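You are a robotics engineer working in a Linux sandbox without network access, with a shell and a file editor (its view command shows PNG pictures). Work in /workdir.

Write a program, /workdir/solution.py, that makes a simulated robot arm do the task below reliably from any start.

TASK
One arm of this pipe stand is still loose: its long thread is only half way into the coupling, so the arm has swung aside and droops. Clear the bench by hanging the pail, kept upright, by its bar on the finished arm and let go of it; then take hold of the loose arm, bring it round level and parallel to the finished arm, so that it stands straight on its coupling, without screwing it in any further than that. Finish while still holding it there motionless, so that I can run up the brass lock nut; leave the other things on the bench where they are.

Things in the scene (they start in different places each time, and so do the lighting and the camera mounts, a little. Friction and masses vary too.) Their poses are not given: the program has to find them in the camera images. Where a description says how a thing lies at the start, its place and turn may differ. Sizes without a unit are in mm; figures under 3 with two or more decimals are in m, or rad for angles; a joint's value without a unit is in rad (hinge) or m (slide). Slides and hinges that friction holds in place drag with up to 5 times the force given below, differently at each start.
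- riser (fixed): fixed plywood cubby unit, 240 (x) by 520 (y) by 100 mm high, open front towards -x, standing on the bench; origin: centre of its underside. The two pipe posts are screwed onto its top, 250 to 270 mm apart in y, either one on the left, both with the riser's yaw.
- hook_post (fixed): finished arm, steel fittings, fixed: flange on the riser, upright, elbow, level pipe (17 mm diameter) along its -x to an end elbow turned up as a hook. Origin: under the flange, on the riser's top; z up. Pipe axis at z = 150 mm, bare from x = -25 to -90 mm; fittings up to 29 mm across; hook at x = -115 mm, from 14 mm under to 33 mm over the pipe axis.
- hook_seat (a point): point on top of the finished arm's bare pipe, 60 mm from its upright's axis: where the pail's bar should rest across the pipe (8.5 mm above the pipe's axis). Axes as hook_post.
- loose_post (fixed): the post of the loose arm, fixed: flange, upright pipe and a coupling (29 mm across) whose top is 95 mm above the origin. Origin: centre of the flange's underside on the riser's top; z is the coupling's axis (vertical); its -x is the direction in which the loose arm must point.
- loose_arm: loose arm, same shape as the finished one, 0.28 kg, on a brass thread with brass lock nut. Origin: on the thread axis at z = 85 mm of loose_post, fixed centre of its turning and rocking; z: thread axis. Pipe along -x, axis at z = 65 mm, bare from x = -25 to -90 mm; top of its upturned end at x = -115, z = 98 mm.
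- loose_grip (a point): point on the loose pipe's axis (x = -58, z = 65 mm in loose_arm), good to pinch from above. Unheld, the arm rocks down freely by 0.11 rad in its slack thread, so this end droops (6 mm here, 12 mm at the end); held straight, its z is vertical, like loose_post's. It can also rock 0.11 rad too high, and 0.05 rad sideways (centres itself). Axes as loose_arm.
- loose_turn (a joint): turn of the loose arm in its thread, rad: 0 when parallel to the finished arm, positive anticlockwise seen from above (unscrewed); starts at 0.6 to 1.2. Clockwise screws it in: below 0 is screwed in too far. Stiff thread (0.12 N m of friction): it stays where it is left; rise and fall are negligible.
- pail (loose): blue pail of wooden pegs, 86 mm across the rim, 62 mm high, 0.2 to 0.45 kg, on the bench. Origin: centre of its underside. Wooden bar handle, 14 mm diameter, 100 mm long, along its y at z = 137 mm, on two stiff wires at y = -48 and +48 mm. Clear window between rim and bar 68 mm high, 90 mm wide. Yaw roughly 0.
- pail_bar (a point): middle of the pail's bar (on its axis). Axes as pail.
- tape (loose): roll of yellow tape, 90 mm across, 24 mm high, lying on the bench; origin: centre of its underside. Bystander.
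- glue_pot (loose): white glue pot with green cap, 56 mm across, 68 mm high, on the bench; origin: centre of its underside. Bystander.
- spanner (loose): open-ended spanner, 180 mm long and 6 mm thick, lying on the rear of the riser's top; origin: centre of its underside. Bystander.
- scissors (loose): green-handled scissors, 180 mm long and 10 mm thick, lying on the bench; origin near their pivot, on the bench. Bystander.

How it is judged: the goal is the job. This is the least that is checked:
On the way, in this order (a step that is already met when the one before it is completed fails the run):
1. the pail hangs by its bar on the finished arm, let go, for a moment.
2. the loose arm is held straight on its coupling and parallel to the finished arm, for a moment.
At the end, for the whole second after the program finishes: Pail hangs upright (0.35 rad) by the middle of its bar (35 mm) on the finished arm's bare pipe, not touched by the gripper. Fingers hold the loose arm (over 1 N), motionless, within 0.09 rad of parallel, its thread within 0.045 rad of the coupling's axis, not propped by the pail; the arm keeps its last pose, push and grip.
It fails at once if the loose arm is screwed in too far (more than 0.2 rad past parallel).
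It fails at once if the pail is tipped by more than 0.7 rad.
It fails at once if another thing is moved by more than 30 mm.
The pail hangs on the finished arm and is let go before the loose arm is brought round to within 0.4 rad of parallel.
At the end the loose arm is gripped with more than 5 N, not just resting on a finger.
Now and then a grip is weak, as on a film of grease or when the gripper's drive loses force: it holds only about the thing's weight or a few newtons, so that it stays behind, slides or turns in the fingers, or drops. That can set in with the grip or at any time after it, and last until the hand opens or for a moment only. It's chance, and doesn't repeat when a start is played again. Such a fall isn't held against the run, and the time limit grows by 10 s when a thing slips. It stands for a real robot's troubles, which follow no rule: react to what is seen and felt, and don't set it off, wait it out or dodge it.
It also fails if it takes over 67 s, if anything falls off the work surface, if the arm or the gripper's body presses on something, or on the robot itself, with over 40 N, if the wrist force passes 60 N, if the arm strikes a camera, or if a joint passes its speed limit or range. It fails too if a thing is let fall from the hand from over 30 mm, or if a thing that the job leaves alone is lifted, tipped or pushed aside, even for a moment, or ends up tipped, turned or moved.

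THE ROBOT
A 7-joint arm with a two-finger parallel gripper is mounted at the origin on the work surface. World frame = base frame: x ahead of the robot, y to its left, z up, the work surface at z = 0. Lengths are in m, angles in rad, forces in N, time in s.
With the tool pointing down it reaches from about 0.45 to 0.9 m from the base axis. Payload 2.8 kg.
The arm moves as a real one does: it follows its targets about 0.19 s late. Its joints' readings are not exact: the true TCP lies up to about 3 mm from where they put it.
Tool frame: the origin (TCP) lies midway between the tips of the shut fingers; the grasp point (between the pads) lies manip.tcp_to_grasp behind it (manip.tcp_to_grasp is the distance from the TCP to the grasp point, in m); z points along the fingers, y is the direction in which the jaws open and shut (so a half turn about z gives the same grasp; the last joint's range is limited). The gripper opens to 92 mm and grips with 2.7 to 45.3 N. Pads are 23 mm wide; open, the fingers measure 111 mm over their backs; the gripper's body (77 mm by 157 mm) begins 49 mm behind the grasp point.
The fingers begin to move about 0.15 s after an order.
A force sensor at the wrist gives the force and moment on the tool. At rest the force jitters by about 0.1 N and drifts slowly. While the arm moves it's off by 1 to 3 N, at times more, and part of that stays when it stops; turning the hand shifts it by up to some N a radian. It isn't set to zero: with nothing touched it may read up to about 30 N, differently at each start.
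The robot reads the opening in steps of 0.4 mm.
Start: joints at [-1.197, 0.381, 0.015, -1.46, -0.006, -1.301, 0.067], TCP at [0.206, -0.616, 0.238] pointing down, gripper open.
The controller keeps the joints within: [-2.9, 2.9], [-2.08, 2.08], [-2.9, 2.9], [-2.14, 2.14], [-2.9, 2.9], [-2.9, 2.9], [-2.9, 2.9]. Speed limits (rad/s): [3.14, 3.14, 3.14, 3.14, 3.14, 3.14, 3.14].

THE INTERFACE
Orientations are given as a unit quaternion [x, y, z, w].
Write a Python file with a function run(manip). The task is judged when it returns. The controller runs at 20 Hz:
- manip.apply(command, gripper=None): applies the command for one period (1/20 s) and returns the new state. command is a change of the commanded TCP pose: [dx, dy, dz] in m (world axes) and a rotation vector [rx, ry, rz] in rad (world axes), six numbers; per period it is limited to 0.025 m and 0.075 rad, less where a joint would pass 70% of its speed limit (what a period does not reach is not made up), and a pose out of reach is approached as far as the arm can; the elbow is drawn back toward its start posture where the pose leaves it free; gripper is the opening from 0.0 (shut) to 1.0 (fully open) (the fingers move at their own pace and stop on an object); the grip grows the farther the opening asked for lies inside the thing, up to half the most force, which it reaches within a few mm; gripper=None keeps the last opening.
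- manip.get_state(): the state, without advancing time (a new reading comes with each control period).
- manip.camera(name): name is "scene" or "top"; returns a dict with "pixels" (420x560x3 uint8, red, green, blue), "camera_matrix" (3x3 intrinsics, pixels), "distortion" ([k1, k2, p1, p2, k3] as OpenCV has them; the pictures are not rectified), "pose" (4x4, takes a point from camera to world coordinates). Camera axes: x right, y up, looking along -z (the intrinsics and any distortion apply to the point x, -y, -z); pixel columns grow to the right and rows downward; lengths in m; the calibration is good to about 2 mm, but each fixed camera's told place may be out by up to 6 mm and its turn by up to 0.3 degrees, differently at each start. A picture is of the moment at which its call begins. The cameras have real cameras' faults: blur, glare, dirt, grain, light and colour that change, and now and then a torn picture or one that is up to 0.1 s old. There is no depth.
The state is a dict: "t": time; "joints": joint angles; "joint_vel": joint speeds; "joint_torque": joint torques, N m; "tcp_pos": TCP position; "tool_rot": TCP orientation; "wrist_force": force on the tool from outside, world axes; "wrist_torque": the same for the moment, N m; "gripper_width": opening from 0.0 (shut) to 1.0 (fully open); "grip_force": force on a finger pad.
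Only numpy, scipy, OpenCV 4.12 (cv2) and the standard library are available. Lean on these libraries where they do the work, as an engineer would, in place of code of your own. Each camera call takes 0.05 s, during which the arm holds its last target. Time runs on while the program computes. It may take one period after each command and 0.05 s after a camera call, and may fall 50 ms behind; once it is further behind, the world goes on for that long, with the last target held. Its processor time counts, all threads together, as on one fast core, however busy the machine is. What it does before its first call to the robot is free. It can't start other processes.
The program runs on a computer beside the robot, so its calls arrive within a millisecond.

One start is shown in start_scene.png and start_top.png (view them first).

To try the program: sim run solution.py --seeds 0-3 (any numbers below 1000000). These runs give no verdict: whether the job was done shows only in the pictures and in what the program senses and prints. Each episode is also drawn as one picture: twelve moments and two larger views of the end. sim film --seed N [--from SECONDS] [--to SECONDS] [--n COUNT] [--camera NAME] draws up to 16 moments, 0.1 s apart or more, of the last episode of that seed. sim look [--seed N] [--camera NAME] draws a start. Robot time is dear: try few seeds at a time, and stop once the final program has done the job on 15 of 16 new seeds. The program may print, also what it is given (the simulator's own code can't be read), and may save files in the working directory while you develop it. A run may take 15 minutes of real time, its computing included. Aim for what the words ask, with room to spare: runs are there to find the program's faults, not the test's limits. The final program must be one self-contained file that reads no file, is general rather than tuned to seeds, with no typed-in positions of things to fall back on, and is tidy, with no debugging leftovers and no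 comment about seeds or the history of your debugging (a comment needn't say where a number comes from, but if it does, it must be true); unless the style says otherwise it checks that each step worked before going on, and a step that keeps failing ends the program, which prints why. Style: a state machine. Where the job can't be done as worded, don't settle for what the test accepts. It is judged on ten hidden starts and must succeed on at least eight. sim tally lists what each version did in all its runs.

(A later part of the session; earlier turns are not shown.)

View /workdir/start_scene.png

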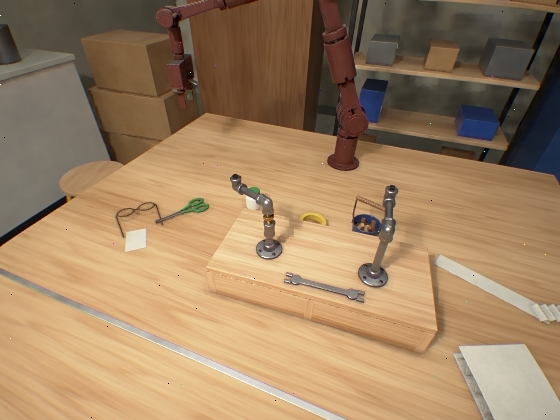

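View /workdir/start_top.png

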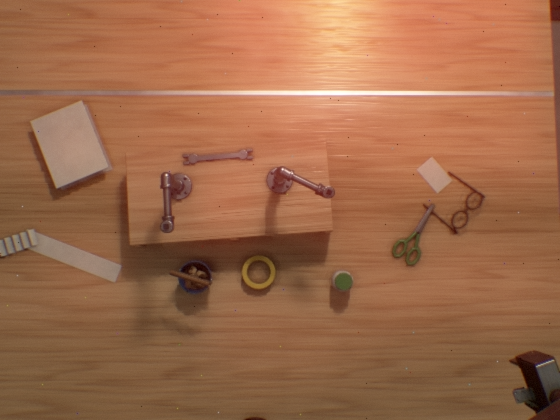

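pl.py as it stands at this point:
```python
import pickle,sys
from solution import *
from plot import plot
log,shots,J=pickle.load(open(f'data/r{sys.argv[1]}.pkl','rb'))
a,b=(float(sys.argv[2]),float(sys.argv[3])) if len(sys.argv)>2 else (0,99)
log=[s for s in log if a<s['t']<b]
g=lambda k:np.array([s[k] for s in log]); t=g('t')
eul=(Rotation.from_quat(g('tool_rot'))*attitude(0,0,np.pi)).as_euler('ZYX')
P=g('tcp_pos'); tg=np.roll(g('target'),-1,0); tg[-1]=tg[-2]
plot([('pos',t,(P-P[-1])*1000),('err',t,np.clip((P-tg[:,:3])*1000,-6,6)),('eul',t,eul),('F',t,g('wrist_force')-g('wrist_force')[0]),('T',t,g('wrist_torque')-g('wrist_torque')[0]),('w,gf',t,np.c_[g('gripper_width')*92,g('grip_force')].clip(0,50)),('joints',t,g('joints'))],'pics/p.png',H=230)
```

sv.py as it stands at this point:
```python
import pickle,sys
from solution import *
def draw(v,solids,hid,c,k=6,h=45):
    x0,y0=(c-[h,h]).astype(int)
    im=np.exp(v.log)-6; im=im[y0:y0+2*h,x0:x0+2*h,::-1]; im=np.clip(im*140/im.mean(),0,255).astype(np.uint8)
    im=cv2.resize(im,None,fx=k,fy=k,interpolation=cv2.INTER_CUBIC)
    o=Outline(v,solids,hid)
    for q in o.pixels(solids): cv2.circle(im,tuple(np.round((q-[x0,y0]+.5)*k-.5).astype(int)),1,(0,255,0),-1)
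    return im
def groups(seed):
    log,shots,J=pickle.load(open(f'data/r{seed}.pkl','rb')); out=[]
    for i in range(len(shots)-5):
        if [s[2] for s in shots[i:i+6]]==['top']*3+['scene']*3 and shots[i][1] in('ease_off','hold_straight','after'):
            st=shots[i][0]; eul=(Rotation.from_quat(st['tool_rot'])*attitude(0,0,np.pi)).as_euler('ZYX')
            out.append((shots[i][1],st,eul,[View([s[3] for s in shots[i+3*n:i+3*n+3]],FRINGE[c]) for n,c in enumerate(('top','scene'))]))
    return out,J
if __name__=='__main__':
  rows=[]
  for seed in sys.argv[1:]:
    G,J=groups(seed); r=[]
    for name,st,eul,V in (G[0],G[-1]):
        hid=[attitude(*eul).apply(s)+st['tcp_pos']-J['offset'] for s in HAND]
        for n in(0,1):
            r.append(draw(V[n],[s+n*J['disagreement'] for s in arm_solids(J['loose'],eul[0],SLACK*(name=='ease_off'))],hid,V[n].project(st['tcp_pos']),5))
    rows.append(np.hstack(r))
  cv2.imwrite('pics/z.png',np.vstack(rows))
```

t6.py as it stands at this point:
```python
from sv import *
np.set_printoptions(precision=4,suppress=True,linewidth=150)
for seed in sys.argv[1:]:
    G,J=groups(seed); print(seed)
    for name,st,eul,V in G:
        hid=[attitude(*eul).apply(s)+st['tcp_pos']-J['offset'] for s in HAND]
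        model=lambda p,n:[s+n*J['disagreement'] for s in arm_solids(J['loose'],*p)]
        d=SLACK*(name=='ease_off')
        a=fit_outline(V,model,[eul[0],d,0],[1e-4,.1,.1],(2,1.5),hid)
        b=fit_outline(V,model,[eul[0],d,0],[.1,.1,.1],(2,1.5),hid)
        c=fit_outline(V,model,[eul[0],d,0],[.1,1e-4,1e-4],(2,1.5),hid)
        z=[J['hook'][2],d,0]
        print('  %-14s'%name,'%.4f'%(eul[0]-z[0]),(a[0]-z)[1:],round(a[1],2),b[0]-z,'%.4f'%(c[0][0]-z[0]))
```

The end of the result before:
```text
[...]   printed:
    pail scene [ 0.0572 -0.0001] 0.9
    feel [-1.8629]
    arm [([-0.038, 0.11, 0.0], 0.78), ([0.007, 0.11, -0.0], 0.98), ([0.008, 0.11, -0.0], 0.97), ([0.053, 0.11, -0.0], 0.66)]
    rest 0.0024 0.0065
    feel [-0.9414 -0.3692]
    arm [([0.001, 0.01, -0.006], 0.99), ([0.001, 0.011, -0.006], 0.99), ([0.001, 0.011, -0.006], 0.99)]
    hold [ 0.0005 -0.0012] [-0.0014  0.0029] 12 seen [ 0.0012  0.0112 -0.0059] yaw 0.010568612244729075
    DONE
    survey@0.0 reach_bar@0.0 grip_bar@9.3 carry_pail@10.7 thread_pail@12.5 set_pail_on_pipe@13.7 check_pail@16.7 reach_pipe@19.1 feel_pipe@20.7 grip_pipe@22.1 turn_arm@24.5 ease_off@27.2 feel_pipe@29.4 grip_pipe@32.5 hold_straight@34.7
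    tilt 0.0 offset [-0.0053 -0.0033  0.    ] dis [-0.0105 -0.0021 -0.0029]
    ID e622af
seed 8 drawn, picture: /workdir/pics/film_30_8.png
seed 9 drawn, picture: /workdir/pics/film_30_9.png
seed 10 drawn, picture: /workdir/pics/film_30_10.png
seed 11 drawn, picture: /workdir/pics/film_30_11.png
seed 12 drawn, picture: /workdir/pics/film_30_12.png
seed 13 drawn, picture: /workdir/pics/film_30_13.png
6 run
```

```bash
cd /workdir; python3 pl.py 12 22 45; python3 sv.py 12 8 10 11; python3 t6.py 8 9 10 11 12 13
```

View /workdir/pics/p.png

View /workdir/pics/z.png

```text
8
  ease_off       0.0084 [ 0.0026 -0.015 ] 0.89 [ 0.0079  0.0015 -0.014 ] -0.0021
  hold_straight  0.0028 [-0.002  -0.0134] 0.91 [-0.0011 -0.0011 -0.0118] -0.0120
  after          0.0028 [-0.0005 -0.0153] 0.91 [-0.0014  0.0001 -0.0134] -0.0126
9
  ease_off       0.0075 [-0.0177 -0.011 ] 0.99 [-0.0063 -0.0129  0.0008] -0.0089
  hold_straight  -0.0085 [-0.0059  0.0033] 0.99 [-0.0037 -0.0066 -0.0002] -0.0043
  after          -0.0085 [-0.0053  0.0031] 0.99 [-0.0042 -0.006  -0.    ] -0.0048
10
  ease_off       0.0030 [0.0011 0.0255] 0.98 [ 0.0238 -0.002   0.0059] 0.0277
  hold_straight  0.0285 [-0.002  -0.0074] 0.97 [ 0.0239 -0.0013 -0.0029] 0.0221
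  after          0.0277 [-0.003  -0.0051] 0.98 [ 0.0262 -0.0029 -0.0035] 0.0242
11
  ease_off       0.0064 [ 0.0059 -0.0055] 0.91 [ 0.0143  0.0001 -0.0093] 0.0072
  hold_straight  0.0085 [-0.0084 -0.0097] 0.89 [ 0.014  -0.0101 -0.0134] 0.0028
  after          0.0084 [-0.0061 -0.0094] 0.88 [ 0.0171 -0.0085 -0.0135] 0.0021
12
  ease_off       0.0083 [-0.0196 -0.0234] 0.9 [-0.0263 -0.006   0.0066] -0.0208
  hold_straight  -0.0144 [ 0.0055 -0.0058] 0.96 [-0.0303  0.0104  0.0127] -0.0212
  after          -0.0148 [ 0.0021 -0.0043] 0.97 [-0.0298  0.0078  0.0121] -0.0215
13
  ease_off       0.0038 [0.0078 0.0018] 0.99 [ 0.0084  0.0069 -0.0024] 0.0069
  hold_straight  0.0070 [ 0.0085 -0.0119] 0.97 [-0.      0.0099 -0.0048] -0.0033
  after          0.0065 [ 0.0058 -0.0081] 0.97 [ 0.0005  0.0074 -0.0024] -0.0012
```

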